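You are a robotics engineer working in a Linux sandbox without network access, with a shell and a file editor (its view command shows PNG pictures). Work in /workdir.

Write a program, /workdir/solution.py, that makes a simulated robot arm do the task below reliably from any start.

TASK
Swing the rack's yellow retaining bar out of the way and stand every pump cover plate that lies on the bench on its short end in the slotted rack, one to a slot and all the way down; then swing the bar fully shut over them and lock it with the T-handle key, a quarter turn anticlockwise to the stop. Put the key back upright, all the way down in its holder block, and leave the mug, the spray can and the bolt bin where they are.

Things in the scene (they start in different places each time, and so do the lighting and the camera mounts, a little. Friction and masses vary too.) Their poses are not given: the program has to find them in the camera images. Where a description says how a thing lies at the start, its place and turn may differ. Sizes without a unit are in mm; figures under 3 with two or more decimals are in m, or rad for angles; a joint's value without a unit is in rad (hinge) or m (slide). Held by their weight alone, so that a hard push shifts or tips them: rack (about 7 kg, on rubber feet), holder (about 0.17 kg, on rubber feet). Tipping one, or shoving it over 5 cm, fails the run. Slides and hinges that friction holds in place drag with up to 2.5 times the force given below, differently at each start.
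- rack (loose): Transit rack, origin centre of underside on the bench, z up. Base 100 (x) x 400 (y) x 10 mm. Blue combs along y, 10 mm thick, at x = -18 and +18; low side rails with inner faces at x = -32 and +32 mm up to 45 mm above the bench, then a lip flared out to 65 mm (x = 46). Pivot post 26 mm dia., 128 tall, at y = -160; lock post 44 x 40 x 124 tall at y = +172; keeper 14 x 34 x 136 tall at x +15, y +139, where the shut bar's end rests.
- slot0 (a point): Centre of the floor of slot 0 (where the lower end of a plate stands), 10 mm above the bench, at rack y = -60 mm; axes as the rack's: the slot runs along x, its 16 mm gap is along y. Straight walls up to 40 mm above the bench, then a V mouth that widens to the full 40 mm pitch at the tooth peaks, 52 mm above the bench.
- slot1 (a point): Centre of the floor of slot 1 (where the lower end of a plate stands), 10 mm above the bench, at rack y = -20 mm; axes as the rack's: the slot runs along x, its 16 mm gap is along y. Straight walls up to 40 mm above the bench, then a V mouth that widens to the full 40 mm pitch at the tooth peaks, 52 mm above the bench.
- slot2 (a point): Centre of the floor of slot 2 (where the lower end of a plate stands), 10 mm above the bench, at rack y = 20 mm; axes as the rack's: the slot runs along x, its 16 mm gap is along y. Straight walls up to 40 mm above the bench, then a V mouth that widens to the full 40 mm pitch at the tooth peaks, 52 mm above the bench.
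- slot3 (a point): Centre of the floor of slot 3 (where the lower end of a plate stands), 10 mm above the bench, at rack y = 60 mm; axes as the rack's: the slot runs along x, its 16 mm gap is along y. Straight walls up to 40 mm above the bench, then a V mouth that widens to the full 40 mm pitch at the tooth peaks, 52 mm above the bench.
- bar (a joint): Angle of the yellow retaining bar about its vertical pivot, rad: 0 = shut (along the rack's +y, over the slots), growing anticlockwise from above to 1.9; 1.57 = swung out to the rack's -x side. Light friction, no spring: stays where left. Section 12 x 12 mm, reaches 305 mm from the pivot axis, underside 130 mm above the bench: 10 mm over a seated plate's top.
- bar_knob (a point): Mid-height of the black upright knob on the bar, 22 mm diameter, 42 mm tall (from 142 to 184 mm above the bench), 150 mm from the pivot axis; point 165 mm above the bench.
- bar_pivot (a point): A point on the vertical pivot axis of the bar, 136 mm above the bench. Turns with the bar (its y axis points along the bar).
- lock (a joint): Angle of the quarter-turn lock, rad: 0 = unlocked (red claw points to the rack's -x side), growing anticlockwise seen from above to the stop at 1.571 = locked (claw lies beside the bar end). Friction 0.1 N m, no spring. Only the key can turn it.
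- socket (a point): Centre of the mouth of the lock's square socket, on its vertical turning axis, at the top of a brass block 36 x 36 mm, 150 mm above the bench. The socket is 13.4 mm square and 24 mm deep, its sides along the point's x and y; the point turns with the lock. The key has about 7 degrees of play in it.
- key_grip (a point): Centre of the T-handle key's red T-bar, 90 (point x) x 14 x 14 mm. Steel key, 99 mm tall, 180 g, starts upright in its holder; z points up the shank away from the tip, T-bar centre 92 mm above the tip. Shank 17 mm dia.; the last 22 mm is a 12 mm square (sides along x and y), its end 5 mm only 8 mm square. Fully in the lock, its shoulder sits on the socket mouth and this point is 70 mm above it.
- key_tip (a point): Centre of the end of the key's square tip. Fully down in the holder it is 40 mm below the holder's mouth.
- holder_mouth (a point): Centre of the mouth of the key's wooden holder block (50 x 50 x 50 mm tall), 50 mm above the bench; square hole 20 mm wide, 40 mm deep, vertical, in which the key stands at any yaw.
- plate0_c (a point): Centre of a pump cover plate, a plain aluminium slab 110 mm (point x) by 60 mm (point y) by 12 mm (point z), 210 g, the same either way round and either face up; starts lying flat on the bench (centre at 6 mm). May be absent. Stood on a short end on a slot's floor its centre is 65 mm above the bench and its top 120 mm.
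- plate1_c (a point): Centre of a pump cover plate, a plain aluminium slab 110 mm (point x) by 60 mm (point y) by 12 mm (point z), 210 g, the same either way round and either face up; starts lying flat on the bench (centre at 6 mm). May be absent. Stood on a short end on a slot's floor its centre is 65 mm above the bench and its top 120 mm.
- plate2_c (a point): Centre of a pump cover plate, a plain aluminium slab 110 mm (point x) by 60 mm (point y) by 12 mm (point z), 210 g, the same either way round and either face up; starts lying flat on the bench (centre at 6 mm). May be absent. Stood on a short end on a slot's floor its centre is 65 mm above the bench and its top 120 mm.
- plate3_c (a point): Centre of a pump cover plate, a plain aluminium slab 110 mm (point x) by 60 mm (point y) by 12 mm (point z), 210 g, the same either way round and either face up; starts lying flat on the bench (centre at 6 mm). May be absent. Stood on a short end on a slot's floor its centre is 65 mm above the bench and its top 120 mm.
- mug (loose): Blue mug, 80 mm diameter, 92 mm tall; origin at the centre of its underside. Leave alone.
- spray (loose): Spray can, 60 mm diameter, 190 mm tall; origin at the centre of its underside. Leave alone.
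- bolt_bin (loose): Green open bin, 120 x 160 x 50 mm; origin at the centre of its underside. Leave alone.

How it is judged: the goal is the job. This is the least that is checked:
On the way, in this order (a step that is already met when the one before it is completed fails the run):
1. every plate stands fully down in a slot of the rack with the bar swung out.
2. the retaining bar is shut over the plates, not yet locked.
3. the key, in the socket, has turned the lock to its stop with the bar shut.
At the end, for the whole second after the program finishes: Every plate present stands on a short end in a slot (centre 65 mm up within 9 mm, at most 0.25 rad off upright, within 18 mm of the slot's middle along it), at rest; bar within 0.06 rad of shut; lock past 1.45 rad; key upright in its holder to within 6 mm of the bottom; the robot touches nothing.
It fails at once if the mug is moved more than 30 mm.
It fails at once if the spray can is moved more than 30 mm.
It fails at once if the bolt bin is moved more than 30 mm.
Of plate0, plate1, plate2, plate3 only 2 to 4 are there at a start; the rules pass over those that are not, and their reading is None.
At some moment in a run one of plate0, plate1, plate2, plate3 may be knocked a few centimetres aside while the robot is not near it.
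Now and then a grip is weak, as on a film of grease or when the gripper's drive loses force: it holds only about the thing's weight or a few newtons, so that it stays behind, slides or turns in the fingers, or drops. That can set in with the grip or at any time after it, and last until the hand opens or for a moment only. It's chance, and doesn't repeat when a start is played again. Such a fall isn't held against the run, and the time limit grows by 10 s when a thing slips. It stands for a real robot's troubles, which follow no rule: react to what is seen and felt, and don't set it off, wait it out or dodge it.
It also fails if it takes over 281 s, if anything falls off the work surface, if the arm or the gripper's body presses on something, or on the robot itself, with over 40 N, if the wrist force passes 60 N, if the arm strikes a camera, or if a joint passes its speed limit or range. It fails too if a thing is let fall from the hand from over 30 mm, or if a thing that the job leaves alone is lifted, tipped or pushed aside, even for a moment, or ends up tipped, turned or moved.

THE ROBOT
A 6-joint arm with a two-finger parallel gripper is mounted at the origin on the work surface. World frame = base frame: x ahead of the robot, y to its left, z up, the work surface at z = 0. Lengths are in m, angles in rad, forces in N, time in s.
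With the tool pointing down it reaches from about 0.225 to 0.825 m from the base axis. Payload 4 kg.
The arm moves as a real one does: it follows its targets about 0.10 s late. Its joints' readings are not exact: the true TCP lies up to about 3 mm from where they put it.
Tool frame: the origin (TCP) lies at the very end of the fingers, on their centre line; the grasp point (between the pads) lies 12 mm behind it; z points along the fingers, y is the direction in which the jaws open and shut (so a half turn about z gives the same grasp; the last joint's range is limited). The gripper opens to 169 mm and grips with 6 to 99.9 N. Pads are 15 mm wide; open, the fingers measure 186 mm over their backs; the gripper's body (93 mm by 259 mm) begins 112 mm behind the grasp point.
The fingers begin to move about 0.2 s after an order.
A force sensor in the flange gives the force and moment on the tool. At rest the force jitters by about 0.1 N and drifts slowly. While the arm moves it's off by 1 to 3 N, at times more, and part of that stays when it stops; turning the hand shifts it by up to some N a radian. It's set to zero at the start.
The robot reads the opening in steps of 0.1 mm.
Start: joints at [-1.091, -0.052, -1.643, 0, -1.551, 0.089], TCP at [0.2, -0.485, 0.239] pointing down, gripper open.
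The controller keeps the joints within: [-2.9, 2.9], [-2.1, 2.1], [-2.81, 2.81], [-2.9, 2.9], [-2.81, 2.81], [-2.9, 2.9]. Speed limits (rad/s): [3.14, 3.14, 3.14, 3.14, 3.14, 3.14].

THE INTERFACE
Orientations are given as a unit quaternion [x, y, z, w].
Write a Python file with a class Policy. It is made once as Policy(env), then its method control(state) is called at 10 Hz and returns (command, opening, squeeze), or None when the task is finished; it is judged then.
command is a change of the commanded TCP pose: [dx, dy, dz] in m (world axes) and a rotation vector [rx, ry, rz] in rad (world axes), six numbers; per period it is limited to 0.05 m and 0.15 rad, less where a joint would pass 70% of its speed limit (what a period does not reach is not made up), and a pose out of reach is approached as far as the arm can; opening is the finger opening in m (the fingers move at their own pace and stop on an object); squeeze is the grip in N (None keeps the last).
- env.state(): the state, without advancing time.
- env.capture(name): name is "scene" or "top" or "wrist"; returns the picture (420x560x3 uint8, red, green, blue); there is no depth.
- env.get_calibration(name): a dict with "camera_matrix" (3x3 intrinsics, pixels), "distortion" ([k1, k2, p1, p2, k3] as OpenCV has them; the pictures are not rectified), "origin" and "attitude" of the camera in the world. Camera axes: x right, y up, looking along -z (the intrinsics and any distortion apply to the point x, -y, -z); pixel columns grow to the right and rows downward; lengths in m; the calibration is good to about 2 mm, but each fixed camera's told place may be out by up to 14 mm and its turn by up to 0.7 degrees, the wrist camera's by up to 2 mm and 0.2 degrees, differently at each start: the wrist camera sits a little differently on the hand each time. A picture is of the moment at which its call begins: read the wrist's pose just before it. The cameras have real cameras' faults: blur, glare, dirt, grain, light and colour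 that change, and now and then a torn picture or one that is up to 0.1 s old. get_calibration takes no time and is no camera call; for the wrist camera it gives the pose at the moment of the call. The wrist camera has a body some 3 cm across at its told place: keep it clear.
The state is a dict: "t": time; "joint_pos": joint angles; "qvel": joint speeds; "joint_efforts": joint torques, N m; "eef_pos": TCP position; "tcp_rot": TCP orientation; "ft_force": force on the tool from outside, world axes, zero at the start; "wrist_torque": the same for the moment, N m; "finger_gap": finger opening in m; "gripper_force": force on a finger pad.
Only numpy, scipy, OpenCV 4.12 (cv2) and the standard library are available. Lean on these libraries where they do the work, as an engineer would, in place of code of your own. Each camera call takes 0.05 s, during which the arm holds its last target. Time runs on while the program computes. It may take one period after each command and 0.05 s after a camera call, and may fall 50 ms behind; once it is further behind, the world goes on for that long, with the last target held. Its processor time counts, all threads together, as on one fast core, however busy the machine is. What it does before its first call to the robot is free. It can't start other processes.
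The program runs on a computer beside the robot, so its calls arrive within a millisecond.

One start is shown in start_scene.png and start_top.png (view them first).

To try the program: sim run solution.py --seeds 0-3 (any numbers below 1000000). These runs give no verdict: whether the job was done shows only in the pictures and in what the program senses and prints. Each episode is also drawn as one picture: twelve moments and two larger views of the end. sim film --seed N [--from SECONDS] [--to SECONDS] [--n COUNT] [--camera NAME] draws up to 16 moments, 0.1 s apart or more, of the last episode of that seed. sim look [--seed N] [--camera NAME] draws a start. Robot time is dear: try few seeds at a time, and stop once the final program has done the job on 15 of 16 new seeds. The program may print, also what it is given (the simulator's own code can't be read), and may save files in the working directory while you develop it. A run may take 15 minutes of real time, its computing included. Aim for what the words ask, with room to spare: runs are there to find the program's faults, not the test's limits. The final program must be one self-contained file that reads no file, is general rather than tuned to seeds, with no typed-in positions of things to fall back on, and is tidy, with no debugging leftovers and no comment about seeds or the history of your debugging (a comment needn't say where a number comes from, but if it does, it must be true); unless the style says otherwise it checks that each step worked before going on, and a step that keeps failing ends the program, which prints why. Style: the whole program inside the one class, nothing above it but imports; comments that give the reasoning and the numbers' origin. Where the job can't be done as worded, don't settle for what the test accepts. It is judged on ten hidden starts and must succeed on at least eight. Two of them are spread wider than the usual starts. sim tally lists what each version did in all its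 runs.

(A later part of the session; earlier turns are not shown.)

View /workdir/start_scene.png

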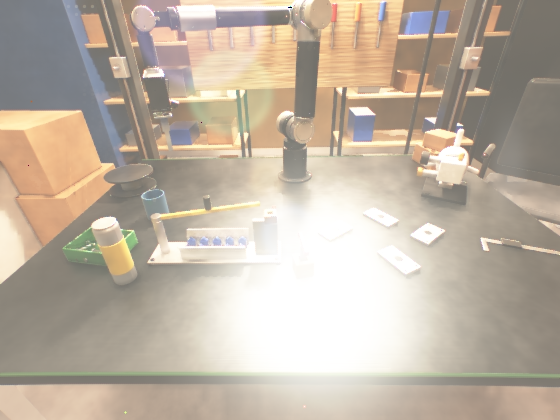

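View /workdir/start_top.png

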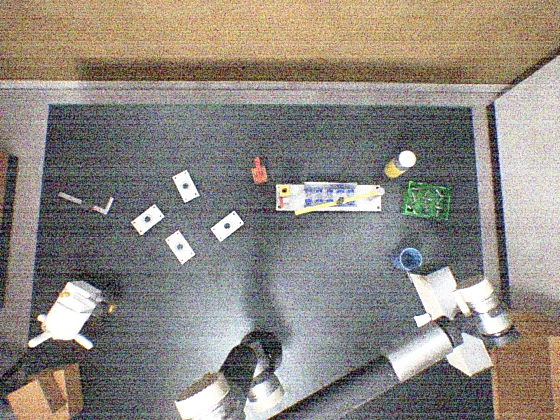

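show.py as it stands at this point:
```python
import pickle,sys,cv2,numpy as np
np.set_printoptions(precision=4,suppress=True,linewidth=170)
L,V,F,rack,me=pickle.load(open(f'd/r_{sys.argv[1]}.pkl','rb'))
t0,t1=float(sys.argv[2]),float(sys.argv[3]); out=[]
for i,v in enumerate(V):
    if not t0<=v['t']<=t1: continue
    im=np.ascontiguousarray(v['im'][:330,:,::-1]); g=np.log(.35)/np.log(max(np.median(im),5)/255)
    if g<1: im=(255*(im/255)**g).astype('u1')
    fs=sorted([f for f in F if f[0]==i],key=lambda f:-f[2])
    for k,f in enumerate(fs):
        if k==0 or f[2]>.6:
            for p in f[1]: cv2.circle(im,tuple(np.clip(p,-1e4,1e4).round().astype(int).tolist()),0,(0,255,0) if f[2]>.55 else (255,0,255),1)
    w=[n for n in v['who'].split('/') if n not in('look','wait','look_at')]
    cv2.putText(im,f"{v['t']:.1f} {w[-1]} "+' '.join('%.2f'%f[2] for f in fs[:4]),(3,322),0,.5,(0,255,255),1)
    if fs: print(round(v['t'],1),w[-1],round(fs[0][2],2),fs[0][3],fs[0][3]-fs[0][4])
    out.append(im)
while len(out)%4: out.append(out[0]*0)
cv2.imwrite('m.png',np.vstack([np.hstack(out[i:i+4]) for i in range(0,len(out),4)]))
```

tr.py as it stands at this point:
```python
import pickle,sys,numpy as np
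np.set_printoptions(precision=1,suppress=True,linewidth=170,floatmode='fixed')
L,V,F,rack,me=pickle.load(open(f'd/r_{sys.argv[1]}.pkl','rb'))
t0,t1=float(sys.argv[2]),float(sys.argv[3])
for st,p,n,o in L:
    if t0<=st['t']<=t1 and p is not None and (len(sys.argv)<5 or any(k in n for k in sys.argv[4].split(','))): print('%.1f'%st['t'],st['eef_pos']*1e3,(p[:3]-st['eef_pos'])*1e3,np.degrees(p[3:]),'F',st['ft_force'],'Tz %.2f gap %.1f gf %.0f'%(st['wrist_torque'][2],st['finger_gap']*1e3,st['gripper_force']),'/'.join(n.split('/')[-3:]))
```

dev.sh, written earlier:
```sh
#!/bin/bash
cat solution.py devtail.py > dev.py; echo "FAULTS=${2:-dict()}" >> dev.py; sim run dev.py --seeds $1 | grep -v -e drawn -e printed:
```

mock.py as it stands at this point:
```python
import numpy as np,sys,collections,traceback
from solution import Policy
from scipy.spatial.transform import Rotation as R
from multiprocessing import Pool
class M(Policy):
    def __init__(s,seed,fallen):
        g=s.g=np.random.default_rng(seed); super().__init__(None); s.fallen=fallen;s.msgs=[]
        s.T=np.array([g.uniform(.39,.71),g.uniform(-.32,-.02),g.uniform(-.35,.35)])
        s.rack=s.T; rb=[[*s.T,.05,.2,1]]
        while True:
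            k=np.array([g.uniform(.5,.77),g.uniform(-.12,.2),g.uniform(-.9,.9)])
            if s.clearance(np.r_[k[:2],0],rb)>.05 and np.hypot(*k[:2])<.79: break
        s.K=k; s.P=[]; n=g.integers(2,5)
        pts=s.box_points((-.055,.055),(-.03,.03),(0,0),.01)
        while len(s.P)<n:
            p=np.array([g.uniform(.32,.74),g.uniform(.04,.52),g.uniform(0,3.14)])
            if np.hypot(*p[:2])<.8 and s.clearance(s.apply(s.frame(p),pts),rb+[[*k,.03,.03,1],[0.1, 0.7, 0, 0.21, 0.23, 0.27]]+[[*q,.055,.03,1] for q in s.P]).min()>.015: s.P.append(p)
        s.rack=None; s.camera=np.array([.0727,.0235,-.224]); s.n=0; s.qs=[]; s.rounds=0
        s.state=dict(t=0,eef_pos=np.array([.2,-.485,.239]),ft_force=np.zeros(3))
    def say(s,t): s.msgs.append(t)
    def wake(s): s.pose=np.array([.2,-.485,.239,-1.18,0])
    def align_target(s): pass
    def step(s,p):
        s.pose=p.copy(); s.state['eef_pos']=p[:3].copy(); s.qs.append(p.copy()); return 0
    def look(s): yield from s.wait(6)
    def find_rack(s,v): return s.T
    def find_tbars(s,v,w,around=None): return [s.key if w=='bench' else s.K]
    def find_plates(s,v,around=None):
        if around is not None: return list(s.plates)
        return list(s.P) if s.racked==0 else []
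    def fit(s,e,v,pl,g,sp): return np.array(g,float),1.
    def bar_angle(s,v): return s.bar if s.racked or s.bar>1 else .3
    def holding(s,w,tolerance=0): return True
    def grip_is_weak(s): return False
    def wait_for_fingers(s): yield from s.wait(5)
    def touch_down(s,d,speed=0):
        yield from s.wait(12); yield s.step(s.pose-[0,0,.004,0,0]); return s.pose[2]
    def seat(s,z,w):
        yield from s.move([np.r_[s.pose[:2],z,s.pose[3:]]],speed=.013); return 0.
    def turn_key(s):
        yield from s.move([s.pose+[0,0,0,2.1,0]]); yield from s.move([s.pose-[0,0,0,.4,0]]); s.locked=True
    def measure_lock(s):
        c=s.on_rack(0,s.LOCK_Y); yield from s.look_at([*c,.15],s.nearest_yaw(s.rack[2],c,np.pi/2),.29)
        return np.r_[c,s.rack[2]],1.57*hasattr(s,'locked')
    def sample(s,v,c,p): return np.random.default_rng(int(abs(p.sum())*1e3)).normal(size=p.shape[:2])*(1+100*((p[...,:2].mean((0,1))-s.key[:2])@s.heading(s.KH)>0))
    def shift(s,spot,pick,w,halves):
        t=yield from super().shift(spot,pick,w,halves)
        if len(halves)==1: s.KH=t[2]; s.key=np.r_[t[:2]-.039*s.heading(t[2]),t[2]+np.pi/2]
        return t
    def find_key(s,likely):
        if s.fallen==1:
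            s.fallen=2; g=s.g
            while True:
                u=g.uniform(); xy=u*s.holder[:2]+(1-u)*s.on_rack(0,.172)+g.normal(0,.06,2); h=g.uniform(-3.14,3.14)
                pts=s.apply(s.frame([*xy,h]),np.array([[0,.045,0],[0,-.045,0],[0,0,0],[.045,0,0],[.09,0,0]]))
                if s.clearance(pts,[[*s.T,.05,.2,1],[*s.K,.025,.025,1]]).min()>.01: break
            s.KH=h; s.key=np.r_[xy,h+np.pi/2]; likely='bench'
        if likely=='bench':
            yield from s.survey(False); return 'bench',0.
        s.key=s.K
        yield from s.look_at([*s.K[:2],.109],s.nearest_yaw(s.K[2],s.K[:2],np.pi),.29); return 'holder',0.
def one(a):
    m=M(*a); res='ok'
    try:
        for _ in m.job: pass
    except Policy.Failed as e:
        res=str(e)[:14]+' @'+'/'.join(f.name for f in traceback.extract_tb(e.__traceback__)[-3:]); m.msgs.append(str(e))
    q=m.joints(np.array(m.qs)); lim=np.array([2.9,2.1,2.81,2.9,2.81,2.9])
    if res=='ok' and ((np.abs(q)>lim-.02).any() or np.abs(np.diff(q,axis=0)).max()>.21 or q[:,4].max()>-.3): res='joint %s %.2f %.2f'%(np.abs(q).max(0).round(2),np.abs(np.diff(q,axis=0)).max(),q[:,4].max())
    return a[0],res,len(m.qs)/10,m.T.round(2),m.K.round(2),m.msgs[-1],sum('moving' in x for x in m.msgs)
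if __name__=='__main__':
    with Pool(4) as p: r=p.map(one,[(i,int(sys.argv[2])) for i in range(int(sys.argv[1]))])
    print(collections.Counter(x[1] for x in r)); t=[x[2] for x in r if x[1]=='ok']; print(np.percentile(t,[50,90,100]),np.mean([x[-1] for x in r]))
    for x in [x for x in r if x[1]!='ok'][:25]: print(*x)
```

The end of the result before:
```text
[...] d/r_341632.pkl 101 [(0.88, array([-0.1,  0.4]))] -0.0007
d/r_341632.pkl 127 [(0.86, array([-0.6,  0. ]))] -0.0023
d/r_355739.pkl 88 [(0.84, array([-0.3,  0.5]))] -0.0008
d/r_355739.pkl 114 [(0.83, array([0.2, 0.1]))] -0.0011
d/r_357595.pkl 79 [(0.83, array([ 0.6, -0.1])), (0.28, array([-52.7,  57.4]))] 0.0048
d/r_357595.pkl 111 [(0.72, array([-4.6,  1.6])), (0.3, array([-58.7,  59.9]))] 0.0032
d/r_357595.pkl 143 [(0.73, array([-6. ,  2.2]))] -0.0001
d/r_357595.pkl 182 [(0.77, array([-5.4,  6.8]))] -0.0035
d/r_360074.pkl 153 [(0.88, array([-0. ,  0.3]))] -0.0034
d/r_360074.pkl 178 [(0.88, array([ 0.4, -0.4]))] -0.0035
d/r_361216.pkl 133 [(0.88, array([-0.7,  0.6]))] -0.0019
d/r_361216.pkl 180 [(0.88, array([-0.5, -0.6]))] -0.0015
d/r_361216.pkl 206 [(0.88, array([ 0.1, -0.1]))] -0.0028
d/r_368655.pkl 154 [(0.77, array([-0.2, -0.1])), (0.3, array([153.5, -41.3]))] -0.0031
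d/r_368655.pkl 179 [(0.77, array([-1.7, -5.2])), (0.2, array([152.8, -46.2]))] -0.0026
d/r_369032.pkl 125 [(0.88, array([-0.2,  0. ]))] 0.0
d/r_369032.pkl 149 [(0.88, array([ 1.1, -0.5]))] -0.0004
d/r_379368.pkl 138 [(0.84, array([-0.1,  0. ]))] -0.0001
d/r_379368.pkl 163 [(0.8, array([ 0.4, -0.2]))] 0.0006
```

```bash
cd /workdir; cat >> devtail.py <<'E'
    def upright_pick(s,*a):
        if NOGRIP.get(s.id,0)>0: NOGRIP[s.id]-=1; return None
        return super().upright_pick(*a)
NOGRIP={}
E
sed -i 's/def find_key(s,likely):/def find_loose_plate(s,n): raise RuntimeError\n    def find_key(s,likely):/' mock.py; OMP_NUM_THREADS=1 python3 mock.py 200 0 | head
./dev.sh 5,11,15 "{348385:[['stand_in_slot/move',5,'drop']],357595:[['carry_key/travel',4,'drop']],355739:[['carry_key/travel',30,'drop']]};NOGRIP={355739:2}"
```

```text
Counter({'ok': 199, 'no clear way f @run/swing_bar/travel': 1})
[131.2  154.78 168.4 ] 1.92
126 no clear way f @run/swing_bar/travel 127.6 [ 0.39 -0.04 -0.3 ] [ 0.76 -0.08 -0.72] no clear way from [ 0.417  0.043  0.18   1.267 -0.663] to [ 0.198 -0.157  0.205 -0.225  0.   ] 4
seed 5: ran (150.61 s, 0.96 s of it while the program computed)
  peaks (forces smoothed over 0.04 s; joint_speed as a share of its limit): {'wrist_N': 15.47, 'joint_speed': 0.5}
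      10.1 s  rack at [ 0.468 -0.179 -0.09 ], key at [ 0.712 -0.055  2.619], 2 plates
      16.3 s  bar at 1.650 rad
      16.3 s  dragging a plate into the open
      29.1 s  moving a plate that cannot be taken as it lies
      55.9 s  plate 1 stands in its slot
      58.5 s  moving a plate that cannot be taken as it lies
      62.1 s  it has slipped out of the hand
      66.2 s  moving a plate that cannot be taken as it lies
      89.8 s  plate 2 stands in its slot
     105.0 s  bar at 0.010 rad
     108.2 s  lock at 0.05 rad
     112.1 s  the key has slipped
     117.8 s  lock at 0.05 rad
     135.0 s  FORCED drop in run/lock_bar/carry_key/travel/follow
     135.7 s  the key has slipped
     140.3 s  the key leans in its holder
     149.2 s  lock at 1.58 rad
     149.2 s  done
    log 355739 mount [-0.0005 -0.0003 -0.0017]
seed 11: ran (185.4 s, 0.95 s of it while the program computed)
  peaks (forces smoothed over 0.04 s; joint_speed as a share of its limit): {'wrist_N': 15.89, 'joint_speed': 0.5}
      10.1 s  rack at [ 0.47  -0.183 -0.192], key at [ 0.604 -0.043  2.771], 4 plates
      16.5 s  bar at 1.635 rad
      26.5 s  FORCED drop in run/rack_plates/handle_a_plate/stand_in_slot/move/follow
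      28.9 s  the plate has slipped out of the hand at the rack
      49.6 s  plate 1 stands in its slot
      51.4 s  moving a plate that cannot be taken as it lies
      78.0 s  plate 2 stands in its slot
      79.5 s  moving a plate that cannot be taken as it lies
     108.3 s  plate 3 stands in its slot
     108.3 s  dragging a plate into the open
     120.2 s  moving a plate that cannot be taken as it lies
     145.8 s  plate 4 stands in its slot
     154.7 s  bar at 0.000 rad
     157.7 s  lock at 0.10 rad
     183.9 s  lock at 1.59 rad
     183.9 s  done
    log 348385 mount [ 0.0025 -0.0019 -0.0013]
seed 15: ran (174.67 s, 3.12 s of it while the program computed)
  peaks (forces smoothed over 0.04 s; joint_speed as a share of its limit): {'wrist_N': 14.94, 'joint_speed': 0.52}
      10.1 s  rack at [ 0.657 -0.162 -0.184], key at [ 0.575  0.027 -0.072], 2 plates
      16.2 s  bar at 1.645 rad
      23.0 s  the plate has slipped out of the hand
      25.2 s  the plate has moved
      27.9 s  moving a plate that cannot be taken as it lies
      53.7 s  plate 1 stands in its slot
      55.8 s  moving a plate that cannot be taken as it lies
      82.0 s  plate 2 stands in its slot
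      97.0 s  bar at 0.005 rad
     100.3 s  lock at 0.02 rad
     103.8 s  FORCED drop in run/lock_bar/carry_key/travel/follow
     104.5 s  the key has slipped
     114.8 s  the key lies on the bench
     121.9 s  the key lies on the bench
     128.9 s  the key lies on the bench
     135.9 s  the key lies on the bench
     143.0 s  the key lies on the bench
     150.0 s  the key lies on the bench
     157.0 s  the key lies on the bench
     164.1 s  the key lies on the bench
     171.1 s  the key lies on the bench
     173.2 s  giving up: the bar could not be locked and the key put back
    log 357595 mount [0.0022 0.002  0.0002]
3 run
```

```bash
cd /workdir; python3 show.py 357595 104 124; python3 tr.py 355739 18 27 drag | awk 'NR%3==0' | cut -c1-150;  python3 tr.py 355739 110 113 | cut -c1-150
```

View /workdir/m.png

```text
107.9 find_key 1.0 [ 0.6172  0.0212  2.8886 -0.0121] [ 0.0032 -0.0006  0.0008 -0.0121]
110.0 find_key 0.3 [0.6494 0.0143 2.991 ] [0.0004 0.0009 0.0239]
111.7 survey 0.84 [ 0.6632 -0.2083  1.3916] [-0.0002  0.0026 -0.0047]
113.3 survey 0.93 [0.6295 0.0209 2.8851] [-0.003   0.0024  0.0926]
117.0 stand_key_up 0.5 [0.5991 0.0222 2.8882] [ 0.0026 -0.0017  0.0956]
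120.3 survey 0.94 [0.6294 0.0209 2.8869] [-0.002   0.0023  0.0944]
121.9 survey 0.85 [ 0.6631 -0.2086  1.392 ] [-0.0005  0.0013 -0.0043]
123.9 stand_key_up 0.51 [0.5993 0.0243 2.8992] [0.0029 0.0004 0.1067]
18.2 [ 350.7 -181.8  230.6] [ 26.5  55.2 -21.6] [-16.5   0.0] F [-1.4 -1.7 -0.6] Tz 0.06 gap 0.5 gf 0 drag/travel/follow
18.6 [394.8 -95.2 199.8] [ 25.7  54.3 -22.5] [-23.8   0.0] F [-0.3 -1.7 -0.8] Tz 0.07 gap 0.5 gf 0 drag/travel/follow
18.9 [436.1  -9.5 165.5] [ 27.7  54.4 -20.1] [-31.1   0.0] F [-0.9 -1.2  0.1] Tz 0.04 gap 0.5 gf 0 drag/travel/follow
19.1 [479.6  76.0 133.8] [ 27.6  54.6 -20.2] [-38.4   0.0] F [-1.2 -1.2 -0.1] Tz 0.04 gap 0.5 gf 0 drag/travel/follow
19.4 [523.0 161.6 102.1] [ 27.4  54.7 -20.4] [-45.7   0.0] F [-1.0 -1.0  1.2] Tz 0.03 gap 0.5 gf 0 drag/travel/follow
19.8 [566.5 247.2  70.4] [ 27.2  54.9 -20.5] [-53.0   0.0] F [-0.1 -1.0  0.0] Tz 0.02 gap 0.5 gf 0 drag/travel/follow
20.1 [604.4 323.4  41.7] [11.0 21.6 -7.7] [-56.7   0.0] F [-0.6  0.1 -0.2] Tz 0.00 gap 0.5 gf 0 drag/travel/follow
20.4 [615.5 344.5  34.1] [-0.1  0.4 -0.1] [-56.7   0.0] F [-0.4 -0.9  0.1] Tz 0.01 gap 0.5 gf 0 touch_down/rest_force/wait
20.6 [615.4 344.6  33.4] [ 0.0  0.3 -3.0] [-56.7   0.0] F [-0.3 -1.1  0.1] Tz 0.00 gap 0.5 gf 0 shift_a_plate/drag/touch_down
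20.9 [616.4 345.5  30.2] [-1.0 -0.5 -3.4] [-56.7   0.0] F [-0.1 -0.7  0.6] Tz 0.01 gap 0.5 gf 0 shift_a_plate/drag/touch_down
21.2 [615.6 345.1  25.5] [-0.2 -0.1 -2.3] [-56.7   0.0] F [ 0.4 -0.6  0.9] Tz -0.01 gap 0.5 gf 0 shift_a_plate/drag/touch_down
21.6 [615.4 345.1  21.7] [ 0.0 -0.1 -2.1] [-56.7   0.0] F [ 0.2 -0.5  0.7] Tz -0.02 gap 0.5 gf 0 shift_a_plate/drag/touch_down
21.9 [615.4 345.0  18.1] [ 0.0 -0.1 -2.1] [-56.7   0.0] F [ 0.2 -0.1  0.4] Tz 0.00 gap 0.5 gf 0 shift_a_plate/drag/touch_down
22.1 [615.4 345.0  14.5] [ 0.0 -0.1 -2.1] [-56.7   0.0] F [-0.0  0.0  0.8] Tz -0.00 gap 0.5 gf 0 shift_a_plate/drag/touch_down
22.4 [615.4 345.1  13.3] [-0.6  0.9 -1.5] [-56.7   0.0] F [-0.1  0.1  7.4] Tz 0.00 gap 0.5 gf 4 handle_a_plate/shift_a_plate/drag
22.8 [614.7 346.2  13.3] [-5.2  9.0 -1.5] [-56.7   0.0] F [ 1.0 -1.8  6.9] Tz 0.01 gap 0.5 gf 3 handle_a_plate/shift_a_plate/drag
23.1 [608.3 357.6  13.3] [-6.0 10.1 -1.5] [-56.7   0.0] F [ 1.0 -2.1  6.4] Tz -0.00 gap 0.5 gf 3 handle_a_plate/shift_a_plate/drag
23.4 [600.9 369.8  13.3] [-5.8 10.2 -1.5] [-56.7   0.0] F [ 0.8 -2.3  8.2] Tz 0.01 gap 0.5 gf 4 handle_a_plate/shift_a_plate/drag
23.6 [594.9 379.7  13.3] [-6.9 12.6 -1.5] [-56.7   0.0] F [ 0.7 -2.9 10.0] Tz -0.02 gap 0.5 gf 5 handle_a_plate/shift_a_plate/drag
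23.9 [588.1 392.3  13.3] [-7.2 12.4 -1.5] [-56.7   0.0] F [ 0.6 -2.8 10.4] Tz 0.00 gap 0.5 gf 5 handle_a_plate/shift_a_plate/drag
24.2 [581.3 405.0  13.3] [-7.6 12.2 -1.5] [-56.7   0.0] F [ 1.4 -2.3 10.2] Tz -0.01 gap 0.5 gf 5 handle_a_plate/shift_a_plate/drag
24.6 [574.2 417.4  13.3] [-7.1 11.1 -1.5] [-56.7   0.0] F [ 1.0 -2.7 10.0] Tz 0.01 gap 0.5 gf 5 handle_a_plate/shift_a_plate/drag
24.9 [569.2 426.3  13.3] [-3.8  5.3  3.5] [-56.7   0.0] F [ 1.5 -2.8 10.1] Tz -0.01 gap 0.5 gf 5 drag/move/follow
25.1 [562.7 429.1  23.4] [ 2.7  2.4 23.4] [-56.7   0.0] F [-0.6 -1.6 -1.1] Tz -0.01 gap 0.5 gf 0 drag/move/follow
25.4 [565.1 432.3  51.9] [-1.3 -0.2 15.7] [-51.2   0.0] F [ 0.1 -0.2 -0.5] Tz -0.06 gap 0.5 gf 0 find_loose_plate/look_at/follow
25.8 [562.7 430.6  85.8] [-5.0  3.1 39.9] [-31.4   0.0] F [ 0.5 -1.1 -1.0] Tz 0.00 gap 40.2 gf 0 find_loose_plate/look_at/follow
26.1 [556.6 433.1 149.1] [-5.4  2.5 39.8] [-9.7  0.0] F [-1.4 -1.6  0.6] Tz 0.02 gap 115.9 gf 0 find_loose_plate/look_at/follow
26.4 [550.0 435.0 212.4] [-5.4  2.4 39.8] [12.0  0.0] F [-1.1 -1.3 -0.5] Tz 0.08 gap 168.4 gf 0 find_loose_plate/look_at/follow
26.6 [543.4 436.8 276.6] [-4.8  2.2 33.6] [31.9  0.0] F [-0.3 -2.0 -0.8] Tz 0.10 gap 168.9 gf 0 find_loose_plate/look_at/follow
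26.9 [537.5 438.9 323.9] [-0.5  0.7  2.1] [37.4  0.0] F [-0.5 -3.1  0.7] Tz 0.15 gap 168.9 gf 0 look/look/wait
110.0 [712.6 -56.3 119.8] [ -1.4   0.9 -15.7] [-30.1   0.0] F [-0.2 -0.8  0.5] Tz 0.04 gap 40.0 gf 0 grip_key/move/follow
110.1 [711.8 -56.1 110.8] [ -0.6   0.7 -11.1] [-30.1   0.0] F [-0.6 -0.9  0.1] Tz 0.03 gap 40.0 gf 0 grip_key/move/follow
110.2 [711.3 -55.8 103.8] [-0.1  0.4 -6.3] [-30.1   0.0] F [-1.0 -0.8 -0.3] Tz 0.04 gap 40.0 gf 0 grip_key/move/follow
110.3 [711.1 -55.6  99.5] [ 0.0  0.2 -2.0] [-30.1   0.0] F [-1.2 -1.2 -0.4] Tz 0.06 gap 40.0 gf 0 grip/wait_for_fingers/wait
110.4 [711.1 -55.4  97.6] [ 0.1  0.0 -0.1] [-30.1   0.0] F [-1.3 -1.0 -0.4] Tz 0.05 gap 40.0 gf 0 grip/wait_for_fingers/wait
110.5 [711.2 -55.3  97.4] [-0.0 -0.1  0.1] [-30.1   0.0] F [-1.3 -1.0  0.1] Tz 0.05 gap 40.0 gf 0 grip/wait_for_fingers/wait
110.6 [711.2 -55.2  97.4] [-0.1 -0.2  0.1] [-30.1   0.0] F [-1.3 -0.9  0.2] Tz 0.05 gap 24.3 gf 0 grip/wait_for_fingers/wait
110.7 [711.2 -55.2  97.4] [-0.0 -0.2  0.1] [-30.1   0.0] F [-1.3 -1.1  0.4] Tz 0.05 gap 13.8 gf 20 grip/wait_for_fingers/wait
110.8 [711.2 -55.2  97.4] [-0.1 -0.2  0.1] [-30.1   0.0] F [-1.5 -1.0  0.5] Tz 0.07 gap 13.8 gf 20 lock_bar/grip_key/wait
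110.9 [711.3 -55.1  97.4] [-0.1 -0.2  0.1] [-30.1   0.0] F [-1.3 -0.8  0.6] Tz 0.06 gap 13.6 gf 40 lock_bar/grip_key/wait
111.0 [711.3 -54.9  97.4] [-0.1 -0.5  1.6] [-30.1   0.0] F [-1.3 -0.9  0.5] Tz 0.06 gap 13.7 gf 37 carry_key/move/follow
111.1 [711.3 -54.9  97.4] [-0.1 -0.5  4.6] [-30.1   0.0] F [-1.0 -1.3  1.0] Tz 0.05 gap 13.7 gf 37 carry_key/move/follow
111.2 [710.7 -54.9  97.4] [ 0.4 -0.5  7.6] [-30.1   0.0] F [-0.8 -0.9  0.5] Tz 0.06 gap 13.7 gf 37 carry_key/move/follow
111.3 [709.1 -54.6  98.2] [ 2.1 -0.8  9.8] [-30.1   0.0] F [-1.3 -1.0 -2.7] Tz 0.02 gap 13.7 gf 37 carry_key/move/follow
111.4 [709.4 -54.5 101.2] [ 1.7 -0.9  8.3] [-30.1   0.0] F [-1.0 -0.6 -2.8] Tz 0.05 gap 13.7 gf 37 carry_key/move/follow
111.5 [710.2 -54.5 105.3] [ 0.9 -0.9  3.4] [-30.1   0.0] F [-1.1 -0.9 -2.0] Tz 0.04 gap 13.7 gf 37 carry_key/move/follow
111.6 [710.8 -54.6 107.6] [ 0.3 -0.8 -0.6] [-30.1   0.0] F [-1.5 -1.3 -1.4] Tz 0.05 gap 13.7 gf 37 carry_key/move/follow
111.7 [710.9 -54.5 107.8] [ 0.3 -0.8 -3.3] [-30.1   0.0] F [-1.6 -1.1 -2.6] Tz 0.07 gap 13.7 gf 37 carry_key/move/follow
111.8 [711.2 -54.6 107.8] [-0.1 -0.8 -5.8] [-30.1   0.0] F [-1.5 -0.8 -2.2] Tz 0.06 gap 13.7 gf 37 carry_key/move/follow
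111.9 [712.3 -54.6 106.6] [-1.1 -0.8 -6.3] [-30.1   0.0] F [-1.1 -0.9 -2.0] Tz 0.05 gap 13.7 gf 37 carry_key/move/follow
112.0 [712.1 -54.6 104.6] [-0.9 -0.8 -5.1] [-30.1   0.0] F [-1.1 -0.7 -1.9] Tz 0.05 gap 13.7 gf 37 carry_key/move/follow
112.1 [711.8 -54.7 102.7] [-0.7 -0.7 -3.2] [-30.1   0.0] F [-1.5 -1.4 -1.7] Tz 0.05 gap 13.7 gf 37 seat/rest_force/wait
112.2 [711.5 -54.9 101.1] [-0.3 -0.5 -1.6] [-30.1   0.0] F [-1.2 -1.4 -1.7] Tz 0.05 gap 13.7 gf 37 seat/rest_force/wait
112.3 [711.3 -55.0 100.3] [-0.2 -0.4 -0.8] [-30.1   0.0] F [-1.2 -1.6 -1.5] Tz 0.06 gap 13.7 gf 37 seat/rest_force/wait
112.4 [711.3 -55.1  99.8] [-0.1 -0.3 -1.3] [-30.1   0.0] F [-1.4 -1.1 -1.6] Tz 0.05 gap 13.7 gf 37 lock_bar/put_key_home/seat
112.5 [711.5 -55.2  99.4] [-0.3 -0.2 -1.3] [-30.1   0.0] F [-1.0 -1.0 -1.2] Tz 0.06 gap 13.7 gf 37 lock_bar/put_key_home/seat
112.6 [711.3 -55.2  98.4] [-0.2 -0.2 -1.3] [-30.1   0.0] F [-1.1 -0.9 -1.3] Tz 0.05 gap 13.7 gf 37 lock_bar/put_key_home/seat
112.7 [711.2 -55.1  97.7] [-0.1 -0.3 -1.3] [-30.1   0.0] F [-1.1 -1.0 -1.0] Tz 0.03 gap 13.7 gf 37 lock_bar/put_key_home/seat
112.8 [711.3 -55.2  97.4] [-0.1 -0.2 -1.3] [-30.1   0.0] F [-1.1 -1.1  2.5] Tz 0.03 gap 13.7 gf 37 lock_bar/put_key_home/seat
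112.9 [711.3 -55.2  97.3] [-0.1 -0.3 -0.0] [-30.1   0.0] F [-0.9 -1.0  4.0] Tz 0.05 gap 13.7 gf 37 lock_bar/put_key_home/seat
```

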